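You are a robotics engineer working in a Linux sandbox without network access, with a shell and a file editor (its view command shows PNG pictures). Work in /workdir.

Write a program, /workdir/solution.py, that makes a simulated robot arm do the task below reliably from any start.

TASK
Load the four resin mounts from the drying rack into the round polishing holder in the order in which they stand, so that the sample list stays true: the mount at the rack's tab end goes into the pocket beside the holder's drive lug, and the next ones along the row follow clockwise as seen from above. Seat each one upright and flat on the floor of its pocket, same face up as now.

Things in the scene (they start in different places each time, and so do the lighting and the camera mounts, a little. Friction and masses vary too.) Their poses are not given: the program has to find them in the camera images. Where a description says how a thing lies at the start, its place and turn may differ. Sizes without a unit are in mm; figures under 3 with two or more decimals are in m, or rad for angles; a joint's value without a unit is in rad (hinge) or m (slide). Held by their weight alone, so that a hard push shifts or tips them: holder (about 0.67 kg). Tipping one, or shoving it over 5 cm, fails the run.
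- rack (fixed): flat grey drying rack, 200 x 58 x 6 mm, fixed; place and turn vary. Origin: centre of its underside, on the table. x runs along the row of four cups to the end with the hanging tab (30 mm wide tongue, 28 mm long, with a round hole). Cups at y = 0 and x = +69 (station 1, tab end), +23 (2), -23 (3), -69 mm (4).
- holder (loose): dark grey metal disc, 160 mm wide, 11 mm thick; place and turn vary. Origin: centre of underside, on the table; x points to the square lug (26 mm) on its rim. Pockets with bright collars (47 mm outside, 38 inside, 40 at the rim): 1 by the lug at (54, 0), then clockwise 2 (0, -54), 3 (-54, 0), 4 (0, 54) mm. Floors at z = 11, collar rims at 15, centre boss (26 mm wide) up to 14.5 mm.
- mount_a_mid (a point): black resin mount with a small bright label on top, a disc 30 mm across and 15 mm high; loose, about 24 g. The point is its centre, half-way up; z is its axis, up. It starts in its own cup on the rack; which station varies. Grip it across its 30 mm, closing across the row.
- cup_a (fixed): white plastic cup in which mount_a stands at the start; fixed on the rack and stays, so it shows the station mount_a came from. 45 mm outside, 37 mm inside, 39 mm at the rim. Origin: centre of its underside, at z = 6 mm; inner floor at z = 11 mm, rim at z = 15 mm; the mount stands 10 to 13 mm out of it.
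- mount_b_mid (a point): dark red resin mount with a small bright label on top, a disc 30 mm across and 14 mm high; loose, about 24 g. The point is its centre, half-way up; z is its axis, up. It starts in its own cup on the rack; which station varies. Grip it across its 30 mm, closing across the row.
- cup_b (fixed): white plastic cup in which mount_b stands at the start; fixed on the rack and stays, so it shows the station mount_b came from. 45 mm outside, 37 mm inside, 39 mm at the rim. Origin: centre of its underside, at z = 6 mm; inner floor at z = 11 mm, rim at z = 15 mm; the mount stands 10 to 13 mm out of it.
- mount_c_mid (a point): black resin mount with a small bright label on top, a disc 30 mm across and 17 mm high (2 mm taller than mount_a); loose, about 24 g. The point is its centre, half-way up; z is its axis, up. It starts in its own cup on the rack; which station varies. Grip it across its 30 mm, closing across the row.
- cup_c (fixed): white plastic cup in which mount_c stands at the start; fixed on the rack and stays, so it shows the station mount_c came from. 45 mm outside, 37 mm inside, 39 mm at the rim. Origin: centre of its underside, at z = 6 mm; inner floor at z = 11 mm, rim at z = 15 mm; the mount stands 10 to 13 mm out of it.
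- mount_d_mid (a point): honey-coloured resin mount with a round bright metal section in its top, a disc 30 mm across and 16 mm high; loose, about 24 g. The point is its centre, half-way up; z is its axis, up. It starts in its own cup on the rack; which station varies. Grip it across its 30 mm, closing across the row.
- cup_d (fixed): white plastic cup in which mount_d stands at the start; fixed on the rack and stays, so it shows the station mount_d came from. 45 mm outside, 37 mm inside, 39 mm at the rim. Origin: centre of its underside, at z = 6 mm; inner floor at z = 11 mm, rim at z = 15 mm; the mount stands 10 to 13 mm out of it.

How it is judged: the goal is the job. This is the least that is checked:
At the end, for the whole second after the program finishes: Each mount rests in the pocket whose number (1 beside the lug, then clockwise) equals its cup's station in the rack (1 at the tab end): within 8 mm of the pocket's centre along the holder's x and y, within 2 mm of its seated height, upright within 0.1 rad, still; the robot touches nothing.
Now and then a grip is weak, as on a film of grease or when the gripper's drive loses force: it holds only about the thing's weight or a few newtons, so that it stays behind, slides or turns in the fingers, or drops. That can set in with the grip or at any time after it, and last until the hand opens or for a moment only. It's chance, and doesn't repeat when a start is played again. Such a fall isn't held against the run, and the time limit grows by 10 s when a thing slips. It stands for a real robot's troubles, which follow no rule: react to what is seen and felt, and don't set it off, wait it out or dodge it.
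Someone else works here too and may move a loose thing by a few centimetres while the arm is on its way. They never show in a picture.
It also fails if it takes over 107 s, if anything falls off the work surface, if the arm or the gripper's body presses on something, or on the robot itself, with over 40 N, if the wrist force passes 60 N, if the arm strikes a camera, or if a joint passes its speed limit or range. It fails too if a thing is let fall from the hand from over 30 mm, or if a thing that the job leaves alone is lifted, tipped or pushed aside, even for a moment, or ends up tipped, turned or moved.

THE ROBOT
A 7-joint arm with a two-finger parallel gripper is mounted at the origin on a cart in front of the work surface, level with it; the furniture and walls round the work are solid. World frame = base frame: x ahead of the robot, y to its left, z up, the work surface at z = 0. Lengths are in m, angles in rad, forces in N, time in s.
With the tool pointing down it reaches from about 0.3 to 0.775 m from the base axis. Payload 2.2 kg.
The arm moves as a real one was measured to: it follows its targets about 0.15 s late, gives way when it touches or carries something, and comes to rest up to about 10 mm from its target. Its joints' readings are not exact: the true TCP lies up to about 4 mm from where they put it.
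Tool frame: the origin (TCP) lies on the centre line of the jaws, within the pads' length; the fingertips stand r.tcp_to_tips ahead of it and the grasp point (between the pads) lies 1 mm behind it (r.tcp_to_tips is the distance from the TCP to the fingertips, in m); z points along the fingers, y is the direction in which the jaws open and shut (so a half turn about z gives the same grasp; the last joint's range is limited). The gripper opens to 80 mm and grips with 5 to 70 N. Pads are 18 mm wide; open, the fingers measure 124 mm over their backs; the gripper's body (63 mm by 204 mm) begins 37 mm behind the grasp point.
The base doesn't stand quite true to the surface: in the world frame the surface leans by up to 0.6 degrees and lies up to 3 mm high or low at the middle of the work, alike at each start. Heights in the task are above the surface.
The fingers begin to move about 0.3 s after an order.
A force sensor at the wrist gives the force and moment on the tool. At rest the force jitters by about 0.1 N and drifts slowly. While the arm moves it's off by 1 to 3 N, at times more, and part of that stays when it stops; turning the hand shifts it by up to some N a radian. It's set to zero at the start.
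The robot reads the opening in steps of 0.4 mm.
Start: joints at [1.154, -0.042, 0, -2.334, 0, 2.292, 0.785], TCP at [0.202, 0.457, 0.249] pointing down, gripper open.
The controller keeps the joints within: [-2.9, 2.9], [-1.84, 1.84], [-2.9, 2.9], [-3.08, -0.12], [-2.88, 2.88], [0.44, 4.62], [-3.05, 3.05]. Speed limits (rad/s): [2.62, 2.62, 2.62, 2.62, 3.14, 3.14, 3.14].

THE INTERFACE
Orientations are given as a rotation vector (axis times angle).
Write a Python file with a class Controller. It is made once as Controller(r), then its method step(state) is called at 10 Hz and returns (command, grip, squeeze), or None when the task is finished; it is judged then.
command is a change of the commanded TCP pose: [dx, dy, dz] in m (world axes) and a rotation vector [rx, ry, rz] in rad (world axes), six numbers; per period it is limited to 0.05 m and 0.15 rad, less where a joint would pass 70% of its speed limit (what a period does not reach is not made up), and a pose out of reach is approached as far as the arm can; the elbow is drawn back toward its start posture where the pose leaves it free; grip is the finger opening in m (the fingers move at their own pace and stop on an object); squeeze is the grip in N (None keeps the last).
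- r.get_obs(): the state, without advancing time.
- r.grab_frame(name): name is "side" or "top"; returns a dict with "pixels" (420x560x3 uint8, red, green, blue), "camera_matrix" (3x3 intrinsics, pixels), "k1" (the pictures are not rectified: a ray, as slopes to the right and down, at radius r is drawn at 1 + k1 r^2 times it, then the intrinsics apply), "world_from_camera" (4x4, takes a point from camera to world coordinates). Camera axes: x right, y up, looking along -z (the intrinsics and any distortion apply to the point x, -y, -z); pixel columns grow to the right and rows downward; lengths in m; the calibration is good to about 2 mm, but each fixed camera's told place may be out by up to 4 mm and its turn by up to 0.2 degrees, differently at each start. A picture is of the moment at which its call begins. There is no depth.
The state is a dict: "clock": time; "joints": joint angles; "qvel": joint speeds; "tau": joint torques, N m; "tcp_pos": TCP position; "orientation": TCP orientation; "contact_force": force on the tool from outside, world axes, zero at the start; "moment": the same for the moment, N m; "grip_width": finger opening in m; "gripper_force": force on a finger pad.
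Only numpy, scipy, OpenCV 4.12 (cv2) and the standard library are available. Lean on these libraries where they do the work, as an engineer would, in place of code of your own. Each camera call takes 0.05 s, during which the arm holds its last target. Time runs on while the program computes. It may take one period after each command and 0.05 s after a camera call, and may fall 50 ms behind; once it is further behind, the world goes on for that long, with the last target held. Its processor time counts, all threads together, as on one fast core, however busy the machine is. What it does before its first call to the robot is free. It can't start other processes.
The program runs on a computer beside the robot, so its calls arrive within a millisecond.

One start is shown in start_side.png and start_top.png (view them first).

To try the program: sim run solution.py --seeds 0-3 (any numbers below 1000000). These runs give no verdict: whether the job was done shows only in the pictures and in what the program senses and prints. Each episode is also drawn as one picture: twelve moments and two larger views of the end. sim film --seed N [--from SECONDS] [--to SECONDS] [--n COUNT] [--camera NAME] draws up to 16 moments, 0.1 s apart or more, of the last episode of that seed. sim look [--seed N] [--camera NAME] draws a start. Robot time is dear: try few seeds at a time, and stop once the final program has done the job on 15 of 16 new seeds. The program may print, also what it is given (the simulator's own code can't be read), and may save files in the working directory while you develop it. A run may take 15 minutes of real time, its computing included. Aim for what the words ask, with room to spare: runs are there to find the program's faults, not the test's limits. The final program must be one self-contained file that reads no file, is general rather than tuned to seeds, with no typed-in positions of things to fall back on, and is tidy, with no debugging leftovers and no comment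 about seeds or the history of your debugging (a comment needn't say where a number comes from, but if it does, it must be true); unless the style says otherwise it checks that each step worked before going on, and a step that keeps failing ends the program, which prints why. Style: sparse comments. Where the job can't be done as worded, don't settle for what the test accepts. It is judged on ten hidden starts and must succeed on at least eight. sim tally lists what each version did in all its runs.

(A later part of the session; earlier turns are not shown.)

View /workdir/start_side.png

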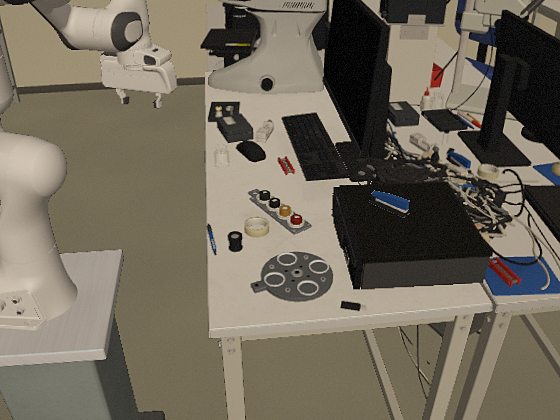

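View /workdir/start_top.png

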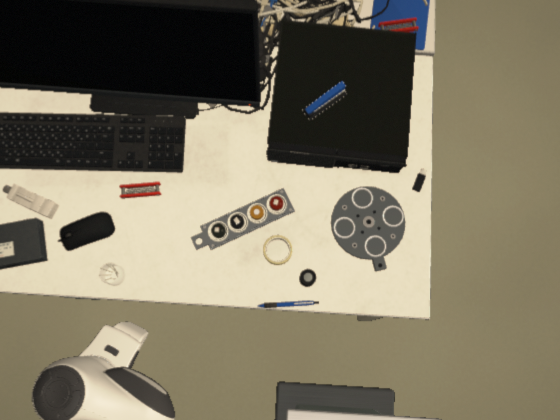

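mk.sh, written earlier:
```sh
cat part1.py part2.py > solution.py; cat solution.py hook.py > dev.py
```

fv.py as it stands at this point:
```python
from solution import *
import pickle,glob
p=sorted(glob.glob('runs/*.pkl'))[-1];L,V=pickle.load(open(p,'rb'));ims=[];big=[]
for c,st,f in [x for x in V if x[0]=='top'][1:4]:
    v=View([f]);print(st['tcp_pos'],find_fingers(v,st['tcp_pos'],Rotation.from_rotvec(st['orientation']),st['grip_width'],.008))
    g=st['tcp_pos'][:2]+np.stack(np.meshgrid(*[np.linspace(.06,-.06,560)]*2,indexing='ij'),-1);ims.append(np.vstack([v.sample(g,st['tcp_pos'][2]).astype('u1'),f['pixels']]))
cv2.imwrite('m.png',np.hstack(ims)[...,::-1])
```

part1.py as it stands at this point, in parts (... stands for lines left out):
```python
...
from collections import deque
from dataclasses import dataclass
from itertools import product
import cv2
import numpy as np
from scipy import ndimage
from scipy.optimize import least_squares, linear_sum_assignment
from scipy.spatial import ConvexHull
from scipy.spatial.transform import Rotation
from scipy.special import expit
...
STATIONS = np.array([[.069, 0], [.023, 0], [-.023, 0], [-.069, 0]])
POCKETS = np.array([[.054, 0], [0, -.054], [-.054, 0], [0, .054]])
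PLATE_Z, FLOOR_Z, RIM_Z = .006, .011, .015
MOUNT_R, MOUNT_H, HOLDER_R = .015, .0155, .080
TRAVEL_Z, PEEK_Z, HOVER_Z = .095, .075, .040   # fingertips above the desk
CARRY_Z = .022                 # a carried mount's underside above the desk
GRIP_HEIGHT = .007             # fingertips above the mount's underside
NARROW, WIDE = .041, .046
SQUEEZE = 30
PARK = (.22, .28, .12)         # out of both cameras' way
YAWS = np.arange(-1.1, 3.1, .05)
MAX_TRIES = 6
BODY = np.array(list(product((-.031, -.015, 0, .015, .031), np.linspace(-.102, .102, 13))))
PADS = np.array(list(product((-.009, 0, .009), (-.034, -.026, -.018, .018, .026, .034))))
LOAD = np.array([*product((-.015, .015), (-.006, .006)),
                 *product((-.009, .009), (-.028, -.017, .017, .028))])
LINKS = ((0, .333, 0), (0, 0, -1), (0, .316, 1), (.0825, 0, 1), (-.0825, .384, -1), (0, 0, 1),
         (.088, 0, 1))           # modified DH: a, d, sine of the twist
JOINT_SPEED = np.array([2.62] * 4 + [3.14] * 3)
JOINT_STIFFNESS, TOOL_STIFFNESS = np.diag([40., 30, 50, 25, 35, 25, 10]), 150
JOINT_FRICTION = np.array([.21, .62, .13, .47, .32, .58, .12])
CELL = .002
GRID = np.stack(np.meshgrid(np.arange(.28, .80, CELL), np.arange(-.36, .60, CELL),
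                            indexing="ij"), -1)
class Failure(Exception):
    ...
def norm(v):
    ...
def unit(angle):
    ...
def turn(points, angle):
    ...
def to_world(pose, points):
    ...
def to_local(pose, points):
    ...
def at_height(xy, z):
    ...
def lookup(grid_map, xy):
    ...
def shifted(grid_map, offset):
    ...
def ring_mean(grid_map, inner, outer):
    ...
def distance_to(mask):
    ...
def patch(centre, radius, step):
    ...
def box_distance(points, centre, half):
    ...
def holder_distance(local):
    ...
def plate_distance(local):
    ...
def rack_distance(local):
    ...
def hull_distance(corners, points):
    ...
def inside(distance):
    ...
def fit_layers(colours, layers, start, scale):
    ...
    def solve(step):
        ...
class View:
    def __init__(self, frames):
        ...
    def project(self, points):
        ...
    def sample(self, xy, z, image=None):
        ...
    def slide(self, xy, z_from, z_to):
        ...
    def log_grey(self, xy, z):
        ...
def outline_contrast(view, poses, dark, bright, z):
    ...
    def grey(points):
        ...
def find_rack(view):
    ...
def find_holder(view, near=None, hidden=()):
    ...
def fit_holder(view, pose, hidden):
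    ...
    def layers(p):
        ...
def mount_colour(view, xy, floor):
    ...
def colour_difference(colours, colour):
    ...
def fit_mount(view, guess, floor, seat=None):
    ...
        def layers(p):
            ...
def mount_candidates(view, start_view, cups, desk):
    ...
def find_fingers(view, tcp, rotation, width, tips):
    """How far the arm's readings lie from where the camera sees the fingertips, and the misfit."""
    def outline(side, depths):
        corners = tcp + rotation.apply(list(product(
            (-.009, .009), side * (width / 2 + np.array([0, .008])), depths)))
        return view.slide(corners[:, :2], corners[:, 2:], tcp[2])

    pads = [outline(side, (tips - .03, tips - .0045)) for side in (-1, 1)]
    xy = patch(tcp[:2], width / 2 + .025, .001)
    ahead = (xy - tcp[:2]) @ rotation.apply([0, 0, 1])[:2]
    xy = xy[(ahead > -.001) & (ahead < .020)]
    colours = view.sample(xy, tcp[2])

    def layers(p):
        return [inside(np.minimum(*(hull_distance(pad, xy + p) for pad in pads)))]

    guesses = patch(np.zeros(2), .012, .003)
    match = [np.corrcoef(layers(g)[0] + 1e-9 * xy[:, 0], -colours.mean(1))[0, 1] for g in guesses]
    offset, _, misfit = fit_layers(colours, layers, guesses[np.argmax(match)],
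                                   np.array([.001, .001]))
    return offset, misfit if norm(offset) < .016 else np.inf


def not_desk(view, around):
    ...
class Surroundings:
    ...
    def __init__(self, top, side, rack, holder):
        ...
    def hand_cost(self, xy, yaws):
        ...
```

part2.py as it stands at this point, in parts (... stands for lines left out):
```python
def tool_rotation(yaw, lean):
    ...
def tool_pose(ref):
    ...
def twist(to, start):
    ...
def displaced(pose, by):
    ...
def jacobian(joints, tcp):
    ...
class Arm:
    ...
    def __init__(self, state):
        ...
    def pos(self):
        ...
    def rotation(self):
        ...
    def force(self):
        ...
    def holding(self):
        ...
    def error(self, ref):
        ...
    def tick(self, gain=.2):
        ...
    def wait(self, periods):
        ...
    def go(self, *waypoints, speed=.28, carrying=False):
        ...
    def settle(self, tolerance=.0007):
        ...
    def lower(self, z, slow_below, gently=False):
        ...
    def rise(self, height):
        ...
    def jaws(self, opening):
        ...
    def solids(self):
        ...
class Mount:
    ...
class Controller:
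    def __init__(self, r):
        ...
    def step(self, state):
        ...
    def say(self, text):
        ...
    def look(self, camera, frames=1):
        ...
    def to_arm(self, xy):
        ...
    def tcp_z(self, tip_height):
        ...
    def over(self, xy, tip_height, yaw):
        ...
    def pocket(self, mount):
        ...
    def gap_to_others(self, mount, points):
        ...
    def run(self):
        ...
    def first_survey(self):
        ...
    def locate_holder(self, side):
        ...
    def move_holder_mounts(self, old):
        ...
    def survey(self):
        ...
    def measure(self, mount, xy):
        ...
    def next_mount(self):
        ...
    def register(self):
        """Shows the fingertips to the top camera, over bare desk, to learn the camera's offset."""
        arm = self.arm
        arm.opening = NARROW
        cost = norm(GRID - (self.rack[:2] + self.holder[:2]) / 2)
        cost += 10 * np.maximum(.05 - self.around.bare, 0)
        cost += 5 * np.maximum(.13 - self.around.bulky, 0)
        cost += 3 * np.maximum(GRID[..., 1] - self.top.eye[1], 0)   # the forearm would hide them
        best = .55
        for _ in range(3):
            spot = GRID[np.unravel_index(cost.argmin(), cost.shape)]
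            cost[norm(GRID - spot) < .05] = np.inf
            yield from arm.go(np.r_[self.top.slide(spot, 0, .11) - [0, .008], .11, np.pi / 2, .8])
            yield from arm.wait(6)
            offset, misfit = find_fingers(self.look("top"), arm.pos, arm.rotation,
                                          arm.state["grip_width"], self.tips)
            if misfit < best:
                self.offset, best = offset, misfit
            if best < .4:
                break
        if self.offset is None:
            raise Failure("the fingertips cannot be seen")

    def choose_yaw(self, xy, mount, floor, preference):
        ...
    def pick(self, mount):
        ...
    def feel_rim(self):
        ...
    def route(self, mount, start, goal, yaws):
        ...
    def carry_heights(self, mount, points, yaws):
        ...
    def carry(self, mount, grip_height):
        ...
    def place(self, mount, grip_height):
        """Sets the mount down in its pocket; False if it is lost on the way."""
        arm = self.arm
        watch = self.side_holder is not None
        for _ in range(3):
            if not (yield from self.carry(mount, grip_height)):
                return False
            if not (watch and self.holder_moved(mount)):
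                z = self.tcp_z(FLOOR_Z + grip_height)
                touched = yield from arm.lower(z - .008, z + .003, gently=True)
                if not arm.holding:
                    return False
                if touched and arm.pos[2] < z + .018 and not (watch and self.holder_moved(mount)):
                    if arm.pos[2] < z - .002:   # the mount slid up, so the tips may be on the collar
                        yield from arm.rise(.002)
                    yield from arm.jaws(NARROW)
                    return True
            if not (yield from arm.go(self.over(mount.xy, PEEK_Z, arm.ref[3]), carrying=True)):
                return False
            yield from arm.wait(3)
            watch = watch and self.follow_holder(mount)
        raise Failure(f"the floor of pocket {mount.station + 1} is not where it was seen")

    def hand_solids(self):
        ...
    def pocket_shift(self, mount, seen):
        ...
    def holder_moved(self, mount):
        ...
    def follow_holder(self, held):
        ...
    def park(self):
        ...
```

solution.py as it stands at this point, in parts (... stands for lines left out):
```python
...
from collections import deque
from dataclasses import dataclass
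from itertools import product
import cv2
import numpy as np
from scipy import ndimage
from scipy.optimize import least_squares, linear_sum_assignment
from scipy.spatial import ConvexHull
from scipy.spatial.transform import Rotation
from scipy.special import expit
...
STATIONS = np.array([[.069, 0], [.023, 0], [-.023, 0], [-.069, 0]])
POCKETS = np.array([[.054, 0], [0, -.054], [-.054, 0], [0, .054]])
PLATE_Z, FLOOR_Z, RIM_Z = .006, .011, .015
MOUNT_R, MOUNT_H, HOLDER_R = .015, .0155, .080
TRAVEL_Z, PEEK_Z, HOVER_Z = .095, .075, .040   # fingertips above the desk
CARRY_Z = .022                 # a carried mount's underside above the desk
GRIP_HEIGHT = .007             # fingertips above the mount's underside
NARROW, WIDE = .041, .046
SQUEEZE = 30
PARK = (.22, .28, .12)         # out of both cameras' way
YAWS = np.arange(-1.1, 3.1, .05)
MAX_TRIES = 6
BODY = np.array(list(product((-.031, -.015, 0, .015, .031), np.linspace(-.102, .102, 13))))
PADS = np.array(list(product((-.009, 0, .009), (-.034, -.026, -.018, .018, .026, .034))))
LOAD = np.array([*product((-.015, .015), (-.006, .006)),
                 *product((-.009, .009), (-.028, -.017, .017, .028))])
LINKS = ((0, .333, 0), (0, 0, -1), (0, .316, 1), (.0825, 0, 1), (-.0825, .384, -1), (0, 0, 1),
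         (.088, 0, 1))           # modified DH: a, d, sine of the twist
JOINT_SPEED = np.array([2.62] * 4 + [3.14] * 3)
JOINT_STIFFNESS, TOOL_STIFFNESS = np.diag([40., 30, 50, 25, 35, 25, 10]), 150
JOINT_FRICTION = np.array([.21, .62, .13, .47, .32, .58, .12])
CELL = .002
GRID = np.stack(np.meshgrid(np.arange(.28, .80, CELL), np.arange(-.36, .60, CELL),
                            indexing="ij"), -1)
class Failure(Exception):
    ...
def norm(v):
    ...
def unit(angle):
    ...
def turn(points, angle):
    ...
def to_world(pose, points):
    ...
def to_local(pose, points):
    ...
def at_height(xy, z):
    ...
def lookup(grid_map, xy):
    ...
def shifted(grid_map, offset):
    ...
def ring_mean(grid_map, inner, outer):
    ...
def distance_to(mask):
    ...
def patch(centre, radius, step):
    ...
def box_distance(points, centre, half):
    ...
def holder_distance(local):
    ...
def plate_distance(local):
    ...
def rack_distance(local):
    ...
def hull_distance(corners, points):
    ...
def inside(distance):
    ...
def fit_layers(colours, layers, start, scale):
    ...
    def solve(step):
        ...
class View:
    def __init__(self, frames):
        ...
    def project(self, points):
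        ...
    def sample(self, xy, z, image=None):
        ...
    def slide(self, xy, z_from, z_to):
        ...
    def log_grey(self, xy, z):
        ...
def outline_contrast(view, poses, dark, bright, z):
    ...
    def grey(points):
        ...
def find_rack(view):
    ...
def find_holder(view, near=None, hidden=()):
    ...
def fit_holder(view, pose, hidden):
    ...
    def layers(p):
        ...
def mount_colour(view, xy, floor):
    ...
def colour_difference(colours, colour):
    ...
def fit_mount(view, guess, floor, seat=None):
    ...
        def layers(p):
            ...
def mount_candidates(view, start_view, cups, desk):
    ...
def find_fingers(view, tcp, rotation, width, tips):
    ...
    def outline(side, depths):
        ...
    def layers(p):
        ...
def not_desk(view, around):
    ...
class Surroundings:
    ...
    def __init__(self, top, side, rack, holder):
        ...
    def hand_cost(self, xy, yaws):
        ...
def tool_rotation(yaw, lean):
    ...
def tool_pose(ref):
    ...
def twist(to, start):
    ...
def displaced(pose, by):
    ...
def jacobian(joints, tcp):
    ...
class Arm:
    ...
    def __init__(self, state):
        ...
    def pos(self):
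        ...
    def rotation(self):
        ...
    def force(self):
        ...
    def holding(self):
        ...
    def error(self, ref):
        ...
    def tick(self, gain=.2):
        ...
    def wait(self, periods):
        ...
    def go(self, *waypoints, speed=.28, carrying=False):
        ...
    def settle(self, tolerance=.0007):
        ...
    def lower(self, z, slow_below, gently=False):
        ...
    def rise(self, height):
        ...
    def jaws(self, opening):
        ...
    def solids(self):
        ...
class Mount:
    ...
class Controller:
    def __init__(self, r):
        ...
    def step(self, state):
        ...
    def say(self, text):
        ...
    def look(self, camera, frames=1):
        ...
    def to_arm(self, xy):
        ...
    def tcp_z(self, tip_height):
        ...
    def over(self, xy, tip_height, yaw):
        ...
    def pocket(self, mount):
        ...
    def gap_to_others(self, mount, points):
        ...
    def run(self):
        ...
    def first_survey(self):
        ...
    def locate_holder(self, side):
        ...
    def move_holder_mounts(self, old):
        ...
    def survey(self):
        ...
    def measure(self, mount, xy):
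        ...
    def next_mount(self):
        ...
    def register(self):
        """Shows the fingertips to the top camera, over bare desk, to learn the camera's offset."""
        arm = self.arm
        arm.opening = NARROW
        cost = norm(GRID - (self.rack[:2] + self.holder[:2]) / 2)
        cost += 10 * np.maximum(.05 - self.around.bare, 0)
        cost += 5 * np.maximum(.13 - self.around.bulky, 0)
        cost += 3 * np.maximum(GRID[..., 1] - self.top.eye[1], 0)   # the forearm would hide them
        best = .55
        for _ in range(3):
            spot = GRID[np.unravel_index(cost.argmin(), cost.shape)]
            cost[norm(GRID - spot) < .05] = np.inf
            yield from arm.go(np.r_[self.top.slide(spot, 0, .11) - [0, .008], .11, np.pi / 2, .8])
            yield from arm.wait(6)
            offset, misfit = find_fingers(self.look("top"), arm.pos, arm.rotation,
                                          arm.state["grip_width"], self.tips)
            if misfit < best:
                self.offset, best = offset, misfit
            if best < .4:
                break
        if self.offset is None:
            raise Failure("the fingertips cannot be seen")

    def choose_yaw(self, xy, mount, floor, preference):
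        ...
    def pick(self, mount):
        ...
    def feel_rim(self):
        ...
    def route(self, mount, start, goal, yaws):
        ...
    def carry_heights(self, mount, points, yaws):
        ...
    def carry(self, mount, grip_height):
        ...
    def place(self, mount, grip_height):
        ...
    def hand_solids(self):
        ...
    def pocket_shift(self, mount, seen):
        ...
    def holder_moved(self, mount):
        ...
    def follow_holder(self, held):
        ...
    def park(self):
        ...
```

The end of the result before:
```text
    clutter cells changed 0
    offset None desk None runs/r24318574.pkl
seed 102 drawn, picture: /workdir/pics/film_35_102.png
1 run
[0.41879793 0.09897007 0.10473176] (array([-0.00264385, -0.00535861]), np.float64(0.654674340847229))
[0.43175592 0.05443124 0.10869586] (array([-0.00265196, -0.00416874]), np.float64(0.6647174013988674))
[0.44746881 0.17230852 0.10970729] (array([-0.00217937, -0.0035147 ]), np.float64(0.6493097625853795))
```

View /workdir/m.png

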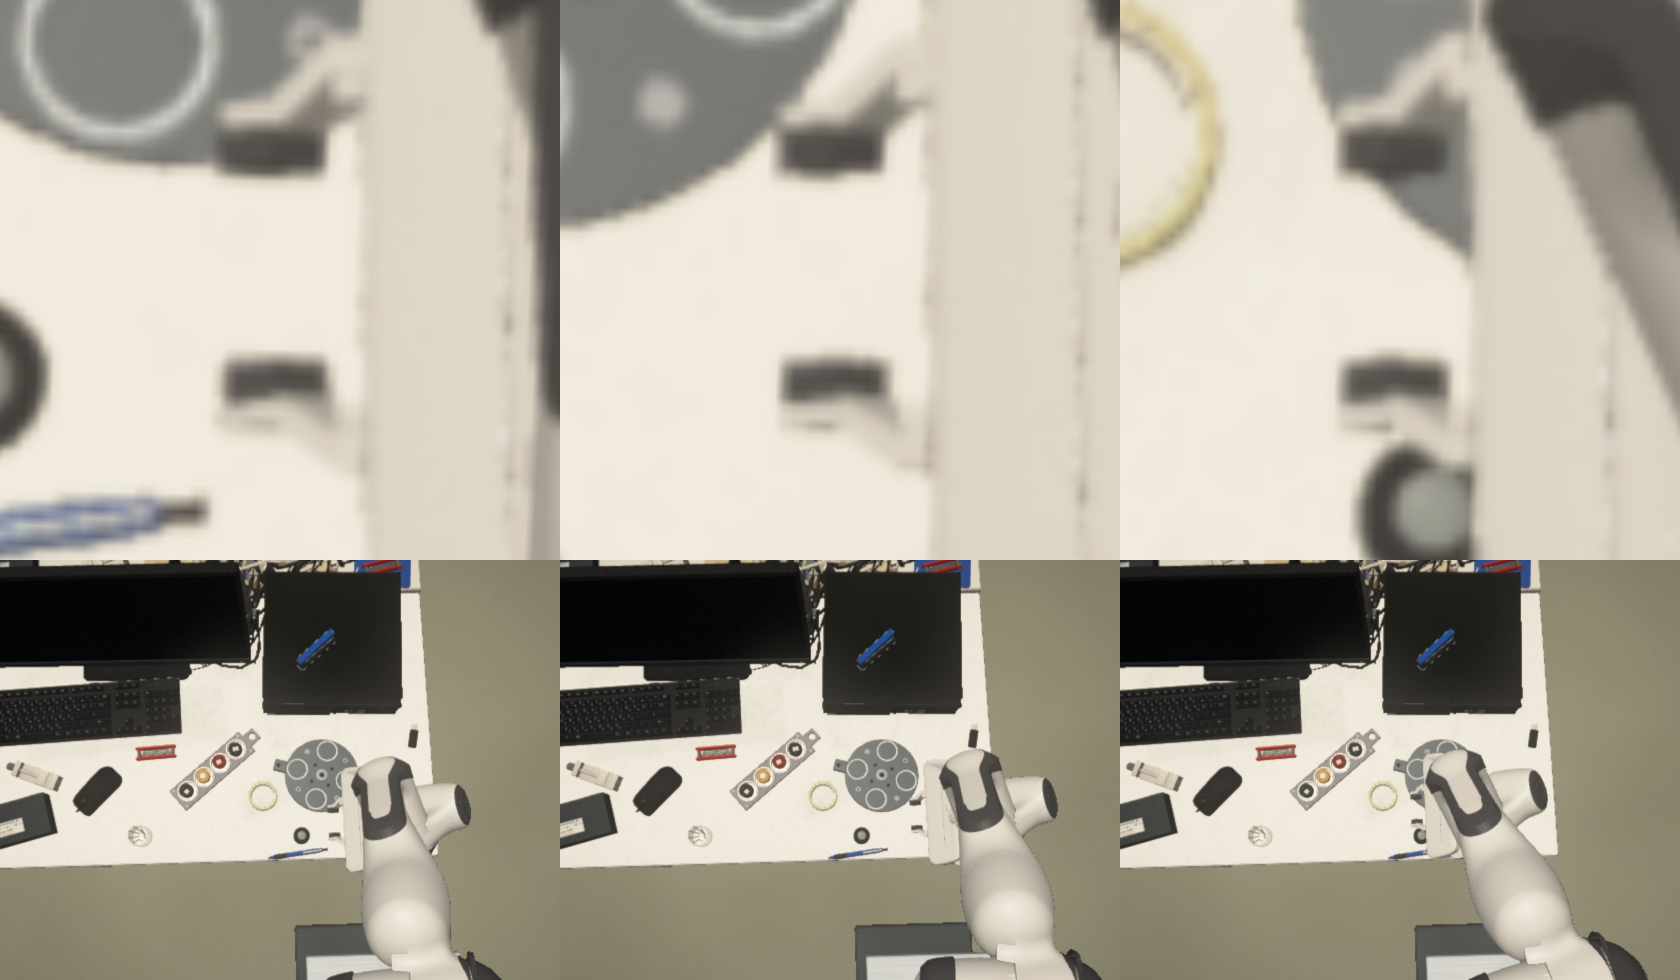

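```bash
cd /workdir; cat > fc.py <<'E'
from solution import *
import pickle,glob
np.set_printoptions(precision=1,suppress=True)
for p in sorted(glob.glob('runs/*.pkl')):
    L,V=pickle.load(open(p,'rb'));o=''
    for c,st,f in V:
        if c=='top' and st['tcp_pos'][0]>.3:
            a,m=find_fingers(View([f]),st['tcp_pos'],Rotation.from_rotvec(st['orientation']),st['grip_width'],.008);o+=f' {a*1e3} {m:.2f}'
    print(p[6:14],o)
E
python3 fc.py > a.txt; python3 - <<'E'
def rep(a,b):
    global s
    assert s.count(a)==1,a
    s=s.replace(a,b)
s=open('part1.py').read()
a=s.index("    colours = view.sample(xy, tcp[2])");b=s.index("    return offset, misfit if")
s=s[:a]+'''
    def to_pads(offset):
        return np.minimum(*(hull_distance(pad, xy + offset) for pad in pads))

    darkness = -view.log_grey(xy, tcp[2])
    darkness -= darkness.mean()
    shapes = [(inside(to_pads(g)), g) for g in patch(np.zeros(2), .012, .003)]
    offset = max(shapes, key=lambda s: s[0] @ darkness / (s[0].std() + 1e-3))[1]
    xy = xy[to_pads(offset) < .006]
    offset, _, misfit = fit_layers(view.sample(xy, tcp[2]), lambda p: [inside(to_pads(p))],
                                   offset, np.array([.001, .001]))
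'''+s[b:]
open('part1.py','w').write(s)
s=open('part2.py').read()
rep('''        cost += 10 * np.maximum(.05 - self.around.bare, 0)
''','''        cost += 30 * np.maximum(.042 - self.around.bare, 0)
        cost += 10 * np.maximum(.075 - holder_distance(to_local(self.holder, GRID)), 0)
''')
rep("cost += 3 * np.maximum(GRID[..., 1]","cost += 2 * np.maximum(GRID[..., 1]")
rep("        for _ in range(3):\n            spot","        for _ in range(5):\n            spot")
rep("spot) < .05]","spot) < .06]")
open('part2.py','w').write(s)
E
sh mk.sh; python3 fc.py | paste a.txt -; cat > sp.py <<'E'
from solution import *
import pickle,glob
ims=[]
for p in sorted(glob.glob('runs/*.pkl')):
    L,V=pickle.load(open(p,'rb'))
    class R:
        tcp_to_tips=.008
        def grab_frame(s,n): return next(f for c,_,f in V if c==n)
    c=Controller(R());c.first_survey();im=c.top.sample(GRID,0).astype('u1').copy();c.arm=Arm(L[0]);pts=[]
    def go(w): pts.append(c.top.slide(w[:2],.11,0));return iter(())
    c.arm.go=go;c.arm.wait=lambda n:iter(())
    try: list(c.register())
    except Failure: pass
    for i,q in enumerate(pts): cv2.circle(im,tuple(np.round((q-GRID[0,0])/CELL)[::-1].astype(int).tolist()),7-i,(255,0,0) if i==0 else (0,0,255),-1)
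    ims.append(im[::-1,::-1][30:240,30:400])
while len(ims)%5: ims.append(ims[0]*0)
cv2.imwrite('m.png',np.vstack([np.hstack(ims[i:i+5]) for i in range(0,len(ims),5)])[...,::-1])
E
python3 sp.py
```

View /workdir/m.png

```text
21680822  [-1.3 -2. ] 0.23	21680822  [-1.3 -2. ] 0.26
22061746  [-0.8 -0.6] 0.27	22061746  [-0.8 -0.5] 0.31
22327798  [ 2.5 -1.1] 0.28	22327798  [ 2.5 -0.9] 0.33
22351103  [ 5.2 -5.3] 0.20	22351103  [ 5.2 -5.2] 0.23
22370730  [2.2 2.5] 0.30	22370730  [2.2 2.7] 0.34
22411075  [ 2.1 -0.7] 0.47	22411075  [ 2.1 -0.5] 0.33
22550772  [2.8 1.5] 0.28	22550772  [2.8 1.7] 0.33
22552356  [ 3.9 -0.9] 0.29	22552356  [ 3.9 -0.8] 0.27
22847474  [ 2.1 -2.6] 0.47	22847474  [ 2.1 -2.5] 0.37
22911926  [-4.1 -1.9] 0.85 [-4.1 -3.2] 0.37	22911926  [-4.  -2.5] 0.54 [-4.1 -3. ] 0.31
22917897  [ 2.9 -3.7] 0.30	22917897  [ 2.9 -3.5] 0.35
22957070  [ 7.5 -0.7] 0.21	22957070  [ 7.5 -0.6] 0.22
23260283  [ 3.6 -6.7] 0.33	23260283  [ 3.5 -6.5] 0.39
23263480  [6. 2.] 0.27	23263480  [6.  2.2] 0.32
23349792  [ 1.2 -3.5] 0.26	23349792  [ 1.1 -3.4] 0.29
23681081  [ 3.6 -6.7] 0.33	23681081  [ 3.5 -6.5] 0.39
23720721  [6. 2.] 0.27	23720721  [6.  2.2] 0.31
23722294  [ 1.2 -3.5] 0.26	23722294  [ 1.1 -3.4] 0.28
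24318574  [-2.6 -5.4] 0.65 [-2.7 -4.2] 0.66 [-2.2 -3.5] 0.65	24318574  [-2.7 -4.2] 0.52 [-2.7 -4. ] 0.43 [-2.2 -3.3] 0.41
```

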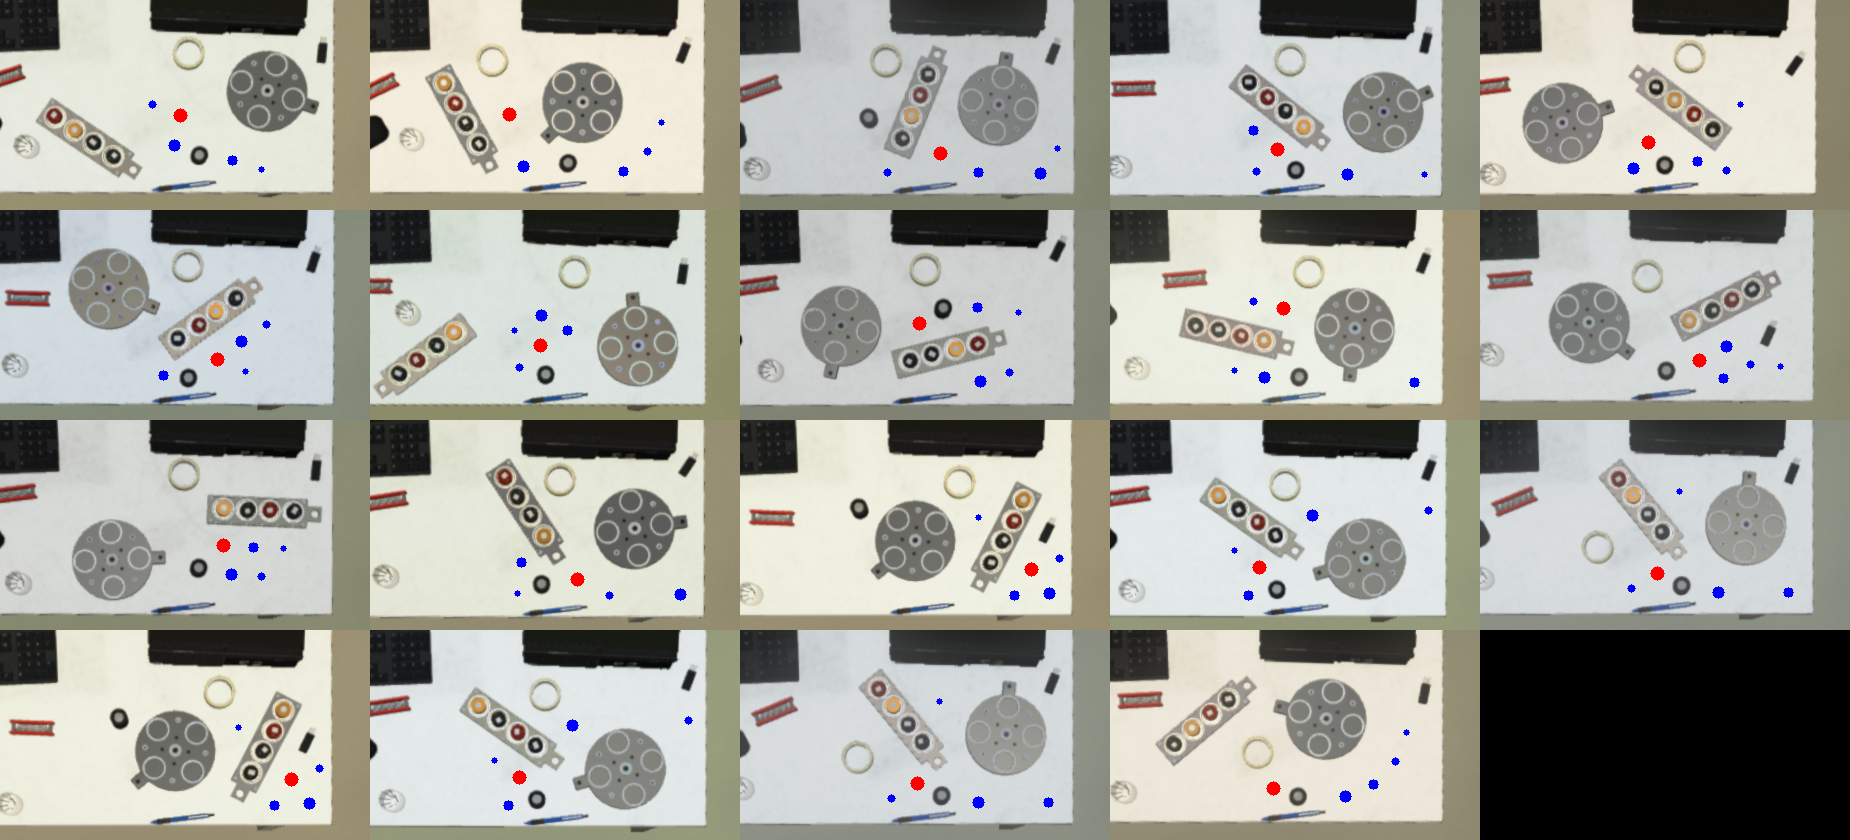

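```bash
cd /workdir; sed -i 's/best = .55/best = .62/; s/if best < .4:/if best < .46:/' part2.py; sh mk.sh; md5sum solution.py; sim run solution.py --seeds 102 | head -12; sim run solution.py --seeds 200-207
```

```text
6d2ad3e4c15d5d3c1976e8bc16f2f13d  solution.py
seed 102: ran (63.73 s, 0.88 s of it while the program computed)
  peaks (forces smoothed over 0.04 s; joint_speed as a share of its limit): {'wrist_N': 5.71, 'joint_speed': 0.7}; upsets: ['holder was moved 26 mm at 2.3 s']
  printed:
     12.9 s  the holder has moved by 26 mm
     19.9 s  mount 1 is seated, 1.1 mm from its pocket's centre
     34.1 s  mount 2 is seated, 0.3 mm from its pocket's centre
     48.2 s  mount 3 is seated, 0.7 mm from its pocket's centre
     62.1 s  mount 4 is seated, 0.3 mm from its pocket's centre
     62.1 s  all four mounts are seated
seed 102 drawn, picture: /workdir/pics/film_36_102.png
1 run
seed 200: ran (61.72 s, 0.92 s of it while the program computed)
  peaks (forces smoothed over 0.04 s; joint_speed as a share of its limit): {'wrist_N': 7.63, 'joint_speed': 0.7}
  printed:
     17.8 s  mount 1 is seated, 1.9 mm from its pocket's centre
     31.8 s  mount 2 is seated, 1.1 mm from its pocket's centre
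     46.7 s  mount 3 is seated, 1.1 mm from its pocket's centre
     60.1 s  mount 4 is seated, 1.2 mm from its pocket's centre
     60.1 s  all four mounts are seated
seed 201: ran (83.33 s, 1.23 s of it while the program computed)
  peaks (forces smoothed over 0.04 s; joint_speed as a share of its limit): {'wrist_N': 13.89, 'joint_speed': 0.7}
  printed:
     19.2 s  mount 1 is not seated, 2.6 mm from its pocket's centre
     31.2 s  mount 1 is seated, 0.5 mm from its pocket's centre
     46.8 s  mount 2 is seated, 1.2 mm from its pocket's centre
     61.0 s  mount 3 is seated, 1.6 mm from its pocket's centre
     66.4 s  mount 4 is not in the fingers
     68.3 s  mount 4 is not seated, 259.9 mm from its pocket's centre
     81.8 s  mount 4 is seated, 2.4 mm from its pocket's centre
     81.8 s  all four mounts are seated
seed 202: ran (67.41 s, 1.06 s of it while the program computed)
  peaks (forces smoothed over 0.04 s; joint_speed as a share of its limit): {'wrist_N': 8.32, 'joint_speed': 0.7}
  printed:
     17.8 s  mount 1 is seated, 1.0 mm from its pocket's centre
     31.1 s  mount 2 is seated, 1.1 mm from its pocket's centre
     36.7 s  mount 3 is not in the fingers
     38.7 s  mount 3 is not seated, 256.1 mm from its pocket's centre
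     52.5 s  mount 3 is seated, 1.6 mm from its pocket's centre
     65.8 s  mount 4 is seated, 0.6 mm from its pocket's centre
     65.8 s  all four mounts are seated
seed 203: ran (63.4 s, 0.85 s of it while the program computed)
  peaks (forces smoothed over 0.04 s; joint_speed as a share of its limit): {'wrist_N': 10.97, 'joint_speed': 0.69}; upsets: ['holder was moved 23 mm at 2.6 s']
  printed:
     13.7 s  the holder has moved by 23 mm
     20.3 s  mount 1 is seated, 0.8 mm from its pocket's centre
     33.4 s  mount 2 is seated, 1.2 mm from its pocket's centre
     47.5 s  mount 3 is seated, 0.4 mm from its pocket's centre
     61.8 s  mount 4 is seated, 0.6 mm from its pocket's centre
     61.8 s  all four mounts are seated
seed 204: ran (62.47 s, 0.87 s of it while the program computed)
  peaks (forces smoothed over 0.04 s; joint_speed as a share of its limit): {'wrist_N': 6.42, 'joint_speed': 0.7}
  printed:
     18.1 s  mount 1 is seated, 1.6 mm from its pocket's centre
     31.7 s  mount 2 is seated, 1.9 mm from its pocket's centre
     46.1 s  mount 3 is seated, 0.4 mm from its pocket's centre
     60.9 s  mount 4 is seated, 1.0 mm from its pocket's centre
     60.9 s  all four mounts are seated
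seed 205: ran (65.18 s, 0.93 s of it while the program computed)
  peaks (forces smoothed over 0.04 s; joint_speed as a share of its limit): {'wrist_N': 10.86, 'joint_speed': 0.7}; upsets: ['holder was moved 21 mm at 4.6 s']
  printed:
     14.4 s  the holder has moved by 21 mm
     21.4 s  mount 1 is seated, 2.4 mm from its pocket's centre
     35.9 s  mount 2 is seated, 1.2 mm from its pocket's centre
     49.5 s  mount 3 is seated, 1.5 mm from its pocket's centre
     63.6 s  mount 4 is seated, 1.2 mm from its pocket's centre
     63.6 s  all four mounts are seated
seed 206: ran (60.38 s, 0.83 s of it while the program computed)
  peaks (forces smoothed over 0.04 s; joint_speed as a share of its limit): {'wrist_N': 7.54, 'joint_speed': 0.7}; upsets: ['holder was moved 22 mm at 2.4 s']
  printed:
     13.9 s  the holder has moved by 23 mm
     21.2 s  mount 1 is seated, 0.6 mm from its pocket's centre
     32.3 s  mount 2 is seated, 1.1 mm from its pocket's centre
     45.2 s  mount 3 is seated, 1.6 mm from its pocket's centre
     58.8 s  mount 4 is seated, 0.9 mm from its pocket's centre
     58.8 s  all four mounts are seated
seed 207: ran (64.07 s, 0.82 s of it while the program computed)
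  peaks (forces smoothed over 0.04 s; joint_speed as a share of its limit): {'wrist_N': 9.21, 'joint_speed': 0.7}; upsets: ['holder was moved 16 mm at 2.1 s']
  printed:
     15.8 s  the holder has moved by 17 mm
     22.3 s  mount 1 is seated, 1.5 mm from its pocket's centre
     36.5 s  mount 2 is seated, 0.5 mm from its pocket's centre
     49.9 s  mount 3 is seated, 1.6 mm from its pocket's centre
     54.1 s  weak grip on mount 4, gripping again
     62.5 s  mount 4 is seated, 0.5 mm from its pocket's centre
     62.5 s  all four mounts are seated
seed 200 drawn, picture: /workdir/pics/film_44_200.png
seed 201 drawn, picture: /workdir/pics/film_44_201.png
seed 202 drawn, picture: /workdir/pics/film_44_202.png
seed 203 drawn, picture: /workdir/pics/film_44_203.png
seed 204 drawn, picture: /workdir/pics/film_44_204.png
seed 205 drawn, picture: /workdir/pics/film_44_205.png
seed 206 drawn, picture: /workdir/pics/film_44_206.png
seed 207 drawn, picture: /workdir/pics/film_44_207.png
8 run
```

```bash
cd /workdir; sim run solution.py --seeds 208-215
```

```text
seed 208: ran (62.66 s, 0.96 s of it while the program computed)
  peaks (forces smoothed over 0.04 s; joint_speed as a share of its limit): {'wrist_N': 7.34, 'joint_speed': 0.69}
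  printed:
     19.6 s  mount 1 is seated, 1.2 mm from its pocket's centre
     33.3 s  mount 2 is seated, 2.1 mm from its pocket's centre
     47.5 s  mount 3 is seated, 1.0 mm from its pocket's centre
     61.0 s  mount 4 is seated, 0.5 mm from its pocket's centre
     61.0 s  all four mounts are seated
seed 209: ran (71.76 s, 1.01 s of it while the program computed)
  peaks (forces smoothed over 0.04 s; joint_speed as a share of its limit): {'wrist_N': 11.98, 'joint_speed': 0.7}
  printed:
     10.9 s  mount 1 is not in the fingers
     13.1 s  mount 1 is not seated, 341.5 mm from its pocket's centre
     26.1 s  mount 1 is seated, 1.8 mm from its pocket's centre
     41.1 s  mount 2 is seated, 0.7 mm from its pocket's centre
     47.0 s  weak grip on mount 3, gripping again
     56.7 s  mount 3 is seated, 0.7 mm from its pocket's centre
     70.2 s  mount 4 is seated, 0.9 mm from its pocket's centre
     70.2 s  all four mounts are seated
seed 210: ran (63.69 s, 0.94 s of it while the program computed)
  peaks (forces smoothed over 0.04 s; joint_speed as a share of its limit): {'wrist_N': 9.37, 'joint_speed': 0.7}; upsets: ['holder was moved 23 mm at 1.8 s']
  printed:
     14.9 s  the holder has moved by 22 mm
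     22.2 s  mount 1 is seated, 1.0 mm from its pocket's centre
     33.7 s  mount 2 is seated, 0.4 mm from its pocket's centre
     38.8 s  weak grip on mount 3, gripping again
     47.9 s  mount 3 is seated, 1.3 mm from its pocket's centre
     62.1 s  mount 4 is seated, 1.9 mm from its pocket's centre
     62.1 s  all four mounts are seated
seed 211: ran (68.18 s, 0.92 s of it while the program computed)
  peaks (forces smoothed over 0.04 s; joint_speed as a share of its limit): {'wrist_N': 6.49, 'joint_speed': 0.7}; upsets: ['holder was moved 22 mm at 2.5 s']
  printed:
     15.0 s  the holder has moved by 22 mm
     22.7 s  mount 1 is seated, 1.4 mm from its pocket's centre
     38.4 s  mount 2 is seated, 0.9 mm from its pocket's centre
     53.4 s  mount 3 is seated, 2.1 mm from its pocket's centre
     66.6 s  mount 4 is seated, 0.2 mm from its pocket's centre
     66.6 s  all four mounts are seated
seed 212: ran (62.98 s, 0.88 s of it while the program computed)
  peaks (forces smoothed over 0.04 s; joint_speed as a share of its limit): {'wrist_N': 10.88, 'joint_speed': 0.69}
  printed:
     17.5 s  mount 1 is seated, 0.9 mm from its pocket's centre
     31.3 s  mount 2 is seated, 1.3 mm from its pocket's centre
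     44.6 s  mount 3 is seated, 0.7 mm from its pocket's centre
     61.4 s  mount 4 is seated, 0.8 mm from its pocket's centre
     61.4 s  all four mounts are seated
seed 213: ran (57.95 s, 0.85 s of it while the program computed)
  peaks (forces smoothed over 0.04 s; joint_speed as a share of its limit): {'wrist_N': 10.66, 'joint_speed': 0.69}
  printed:
     15.8 s  mount 1 is seated, 1.1 mm from its pocket's centre
     29.9 s  mount 2 is seated, 0.2 mm from its pocket's centre
     44.1 s  mount 3 is seated, 1.7 mm from its pocket's centre
     56.4 s  mount 4 is seated, 0.6 mm from its pocket's centre
     56.4 s  all four mounts are seated
seed 214: ran (66.63 s, 0.88 s of it while the program computed)
  peaks (forces smoothed over 0.04 s; joint_speed as a share of its limit): {'wrist_N': 10.5, 'joint_speed': 0.7}; upsets: ['holder was moved 24 mm at 2.2 s']
  printed:
     16.6 s  the holder has moved by 23 mm
     23.5 s  mount 1 is seated, 0.2 mm from its pocket's centre
     36.5 s  mount 2 is seated, 0.3 mm from its pocket's centre
     50.2 s  mount 3 is seated, 0.4 mm from its pocket's centre
     65.0 s  mount 4 is seated, 0.4 mm from its pocket's centre
     65.0 s  all four mounts are seated
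seed 215: ran (62.43 s, 0.88 s of it while the program computed)
  peaks (forces smoothed over 0.04 s; joint_speed as a share of its limit): {'wrist_N': 11.5, 'joint_speed': 0.69}; upsets: ['holder was moved 25 mm at 2.3 s']
  printed:
     14.5 s  the holder has moved by 25 mm
     21.1 s  mount 1 is seated, 1.0 mm from its pocket's centre
     34.2 s  mount 2 is seated, 1.2 mm from its pocket's centre
     48.3 s  mount 3 is seated, 0.8 mm from its pocket's centre
     60.9 s  mount 4 is seated, 0.3 mm from its pocket's centre
     60.9 s  all four mounts are seated
seed 208 drawn, picture: /workdir/pics/film_52_208.png
seed 209 drawn, picture: /workdir/pics/film_52_209.png
seed 210 drawn, picture: /workdir/pics/film_52_210.png
seed 211 drawn, picture: /workdir/pics/film_52_211.png
seed 212 drawn, picture: /workdir/pics/film_52_212.png
seed 213 drawn, picture: /workdir/pics/film_52_213.png
seed 214 drawn, picture: /workdir/pics/film_52_214.png
seed 215 drawn, picture: /workdir/pics/film_52_215.png
8 run
```

```bash
cd /workdir; for s in $(seq 200 215); do f=$(sim look --seed $s --camera top | sed 's/picture: //'); cp $f st_$s.png; done; python3 -c "
import cv2,numpy as np,glob
T=[]
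for s in range(200,216):
    a=cv2.imread(f'st_{s}.png');b=cv2.imread(glob.glob(f'pics/film_*_{s}.png')[0]);b=cv2.resize(b[675:,:600],(560,420),interpolation=cv2.INTER_AREA)
    t=np.vstack([cv2.resize(x[135:310,90:440],None,fx=1.4,fy=1.4,interpolation=cv2.INTER_CUBIC) for x in(a,b)]);cv2.putText(t,str(s),(5,20),0,.7,(0,0,255),2);T.append(cv2.copyMakeBorder(t,4,4,3,3,0))
for k,n in((0,'m.png'),(8,'m2.png')): cv2.imwrite(n,np.vstack([np.hstack(T[i:i+4]) for i in(k,k+4)]))"; rm st_*.png; sim tally; md5sum solution.py; sed -n 1,55p solution.py
```

View /workdir/m.png

View /workdir/m2.png

```text
version 1, cap.py: 8 runs, on seeds 0-7; peak wrist force 0 N, highest fall 0 mm, largest shift of a thing to be left alone 0 mm
version 2, ex1.py: 1 runs, on seeds 2; peak wrist force 10 N, highest fall 0 mm, largest shift of a thing to be left alone 0 mm
version 3, dev.py: 1 runs, on seeds 2; peak wrist force 13 N, highest fall 1 mm, largest shift of a thing to be left alone 0 mm
version 4, dev.py: 1 runs, on seeds 0; peak wrist force 9 N, highest fall 0 mm, largest shift of a thing to be left alone 0 mm
version 5, dev.py: 6 runs, on seeds 3-8; peak wrist force 14 N, highest fall 0 mm, largest shift of a thing to be left alone 0 mm
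version 6, devdrop.py: 4 runs, on seeds 10-13; peak wrist force 12 N, highest fall 17 mm, largest shift of a thing to be left alone 0 mm
version 7, devdrop.py: 3 runs, on seeds 14-16; peak wrist force 13 N, highest fall 14 mm, largest shift of a thing to be left alone 0 mm
version 8, devdrop.py: 3 runs, on seeds 14-16; peak wrist force 13 N, highest fall 12 mm, largest shift of a thing to be left alone 0 mm
version 9, solution.py: 6 runs, on seeds 100-105; peak wrist force 10 N, highest fall 0 mm, largest shift of a thing to be left alone 0 mm
version 10, dev.py: 1 runs, on seeds 102; peak wrist force 3 N, highest fall 0 mm, largest shift of a thing to be left alone 0 mm
version 11, dev.py: 1 runs, on seeds 102; peak wrist force 3 N, highest fall 0 mm, largest shift of a thing to be left alone 0 mm
version 12, solution.py as it stands: 17 runs, on seeds 102,200-215; peak wrist force 14 N, highest fall 0 mm, largest shift of a thing to be left alone 0 mm
6d2ad3e4c15d5d3c1976e8bc16f2f13d  solution.py
"""Loads four resin mounts from the drying rack into the polishing holder, in rack order.

The top camera finds everything and is registered to the arm by a look at the fingertips;
heights are felt. The scene is surveyed again after every move, and whatever is not yet
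seated is picked up from where it lies.
"""
from collections import deque
from dataclasses import dataclass
from itertools import product

import cv2
import numpy as np
from scipy import ndimage
from scipy.optimize import least_squares, linear_sum_assignment
from scipy.spatial import ConvexHull
from scipy.spatial.transform import Rotation
from scipy.special import expit

cv2.setNumThreads(1)

STATIONS = np.array([[.069, 0], [.023, 0], [-.023, 0], [-.069, 0]])
POCKETS = np.array([[.054, 0], [0, -.054], [-.054, 0], [0, .054]])
PLATE_Z, FLOOR_Z, RIM_Z = .006, .011, .015
MOUNT_R, MOUNT_H, HOLDER_R = .015, .0155, .080

TRAVEL_Z, PEEK_Z, HOVER_Z = .095, .075, .040   # fingertips above the desk
CARRY_Z = .022                 # a carried mount's underside above the desk
GRIP_HEIGHT = .007             # fingertips above the mount's underside
NARROW, WIDE = .041, .046
SQUEEZE = 30
PARK = (.22, .28, .12)         # out of both cameras' way
YAWS = np.arange(-1.1, 3.1, .05)
MAX_TRIES = 6

BODY = np.array(list(product((-.031, -.015, 0, .015, .031), np.linspace(-.102, .102, 13))))
PADS = np.array(list(product((-.009, 0, .009), (-.034, -.026, -.018, .018, .026, .034))))
LOAD = np.array([*product((-.015, .015), (-.006, .006)),
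                 *product((-.009, .009), (-.028, -.017, .017, .028))])

LINKS = ((0, .333, 0), (0, 0, -1), (0, .316, 1), (.0825, 0, 1), (-.0825, .384, -1), (0, 0, 1),
         (.088, 0, 1))           # modified DH: a, d, sine of the twist
JOINT_SPEED = np.array([2.62] * 4 + [3.14] * 3)
JOINT_STIFFNESS, TOOL_STIFFNESS = np.diag([40., 30, 50, 25, 35, 25, 10]), 150
JOINT_FRICTION = np.array([.21, .62, .13, .47, .32, .58, .12])

CELL = .002
GRID = np.stack(np.meshgrid(np.arange(.28, .80, CELL), np.arange(-.36, .60, CELL),
                            indexing="ij"), -1)


class Failure(Exception):
    pass


def norm(v):
```

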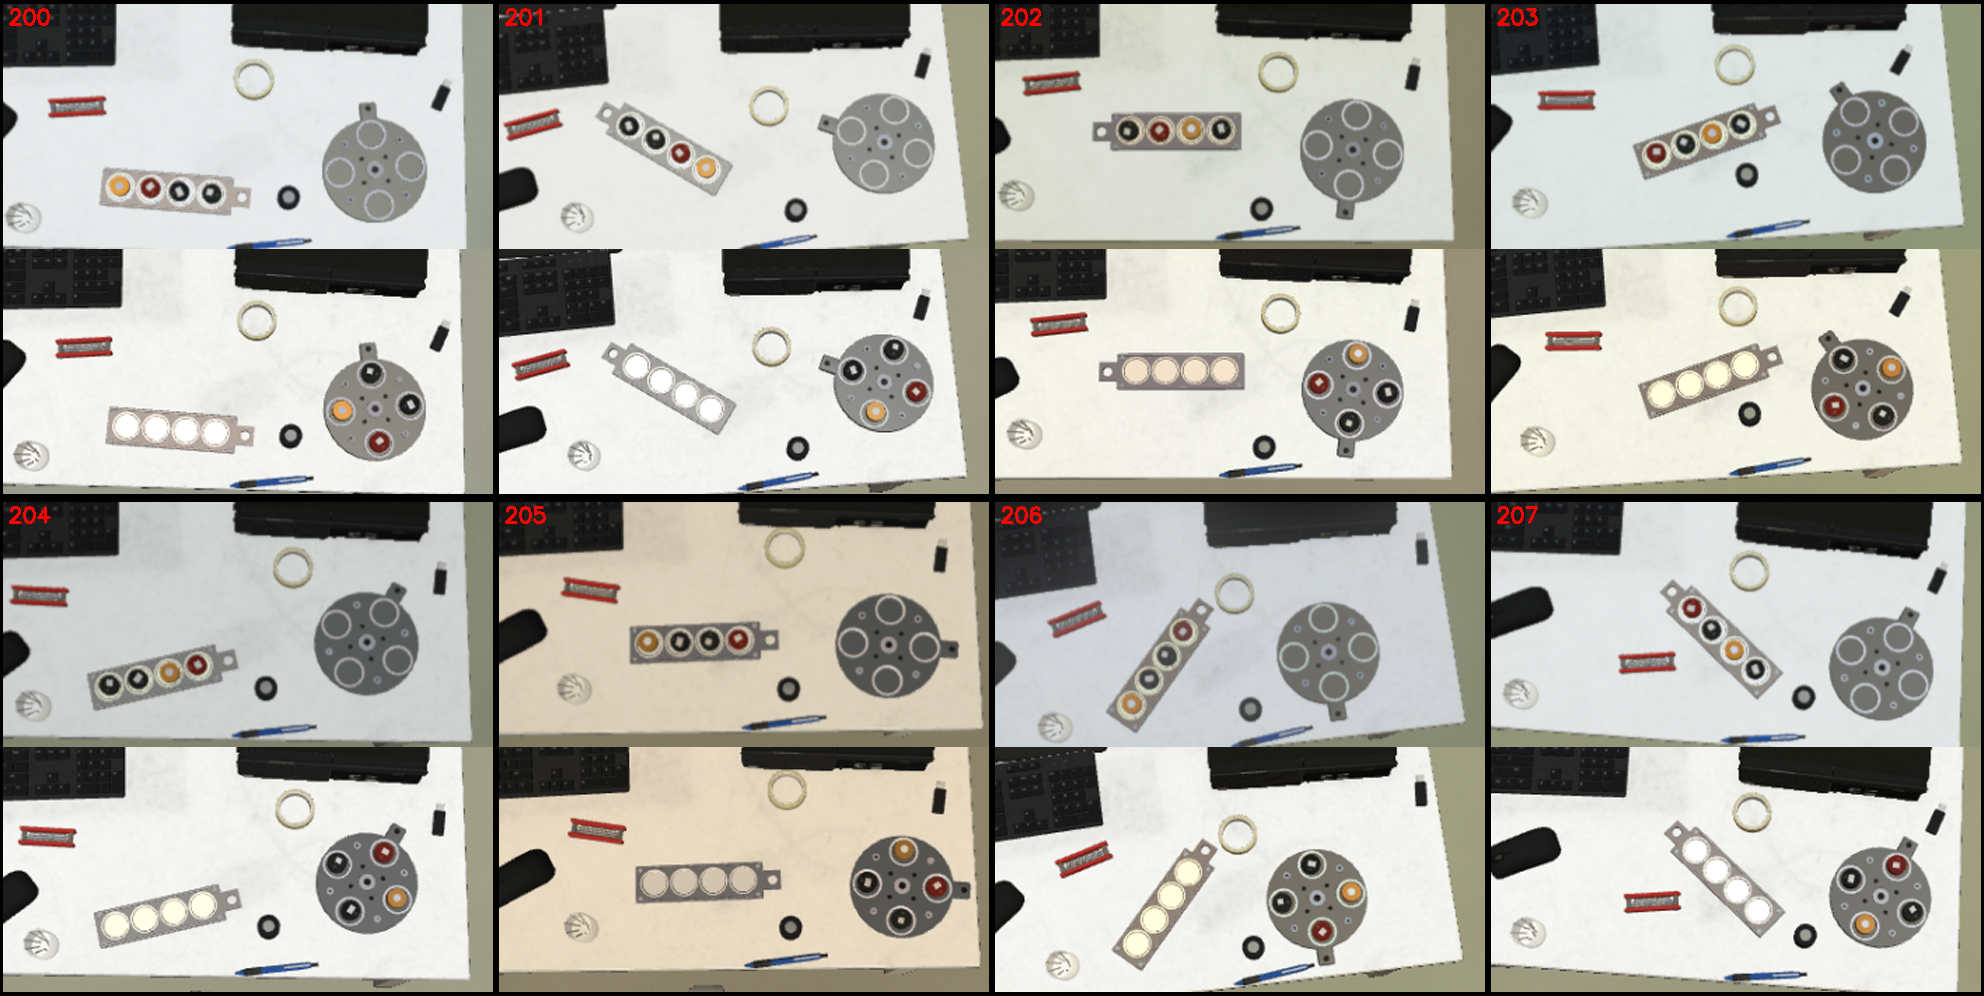

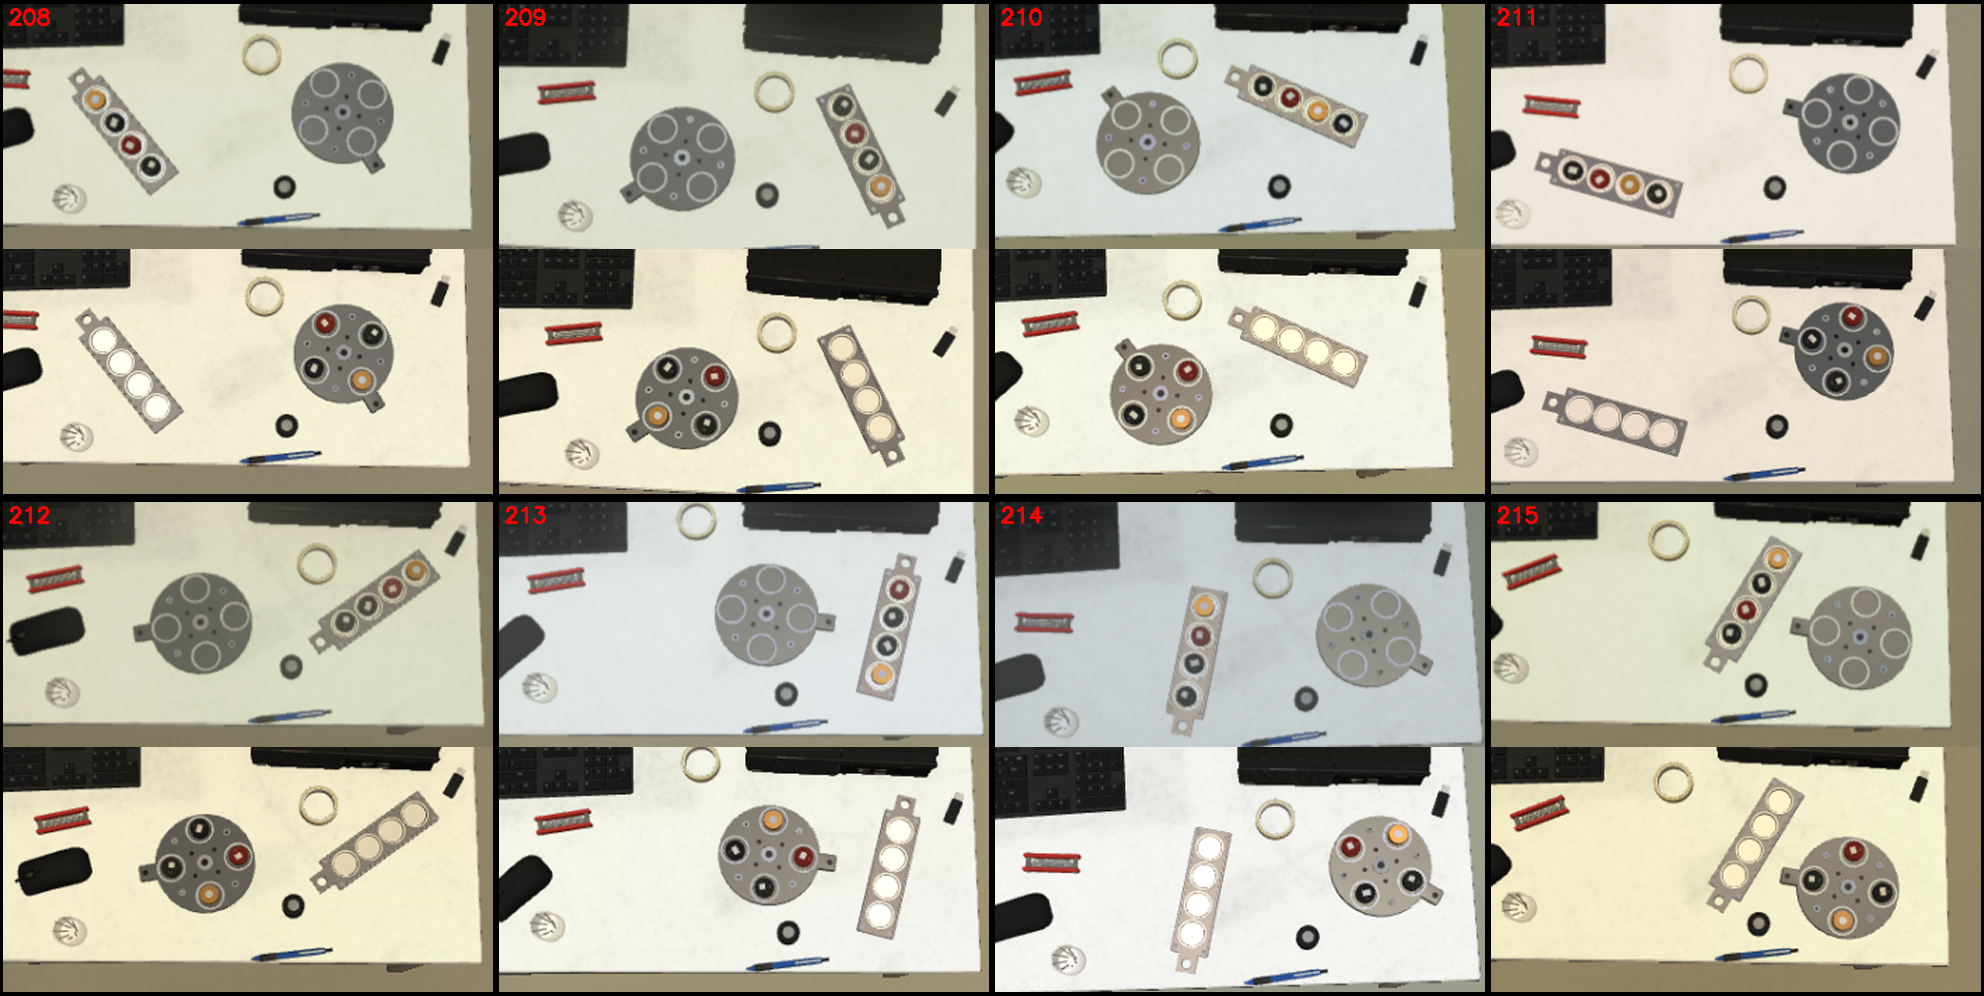

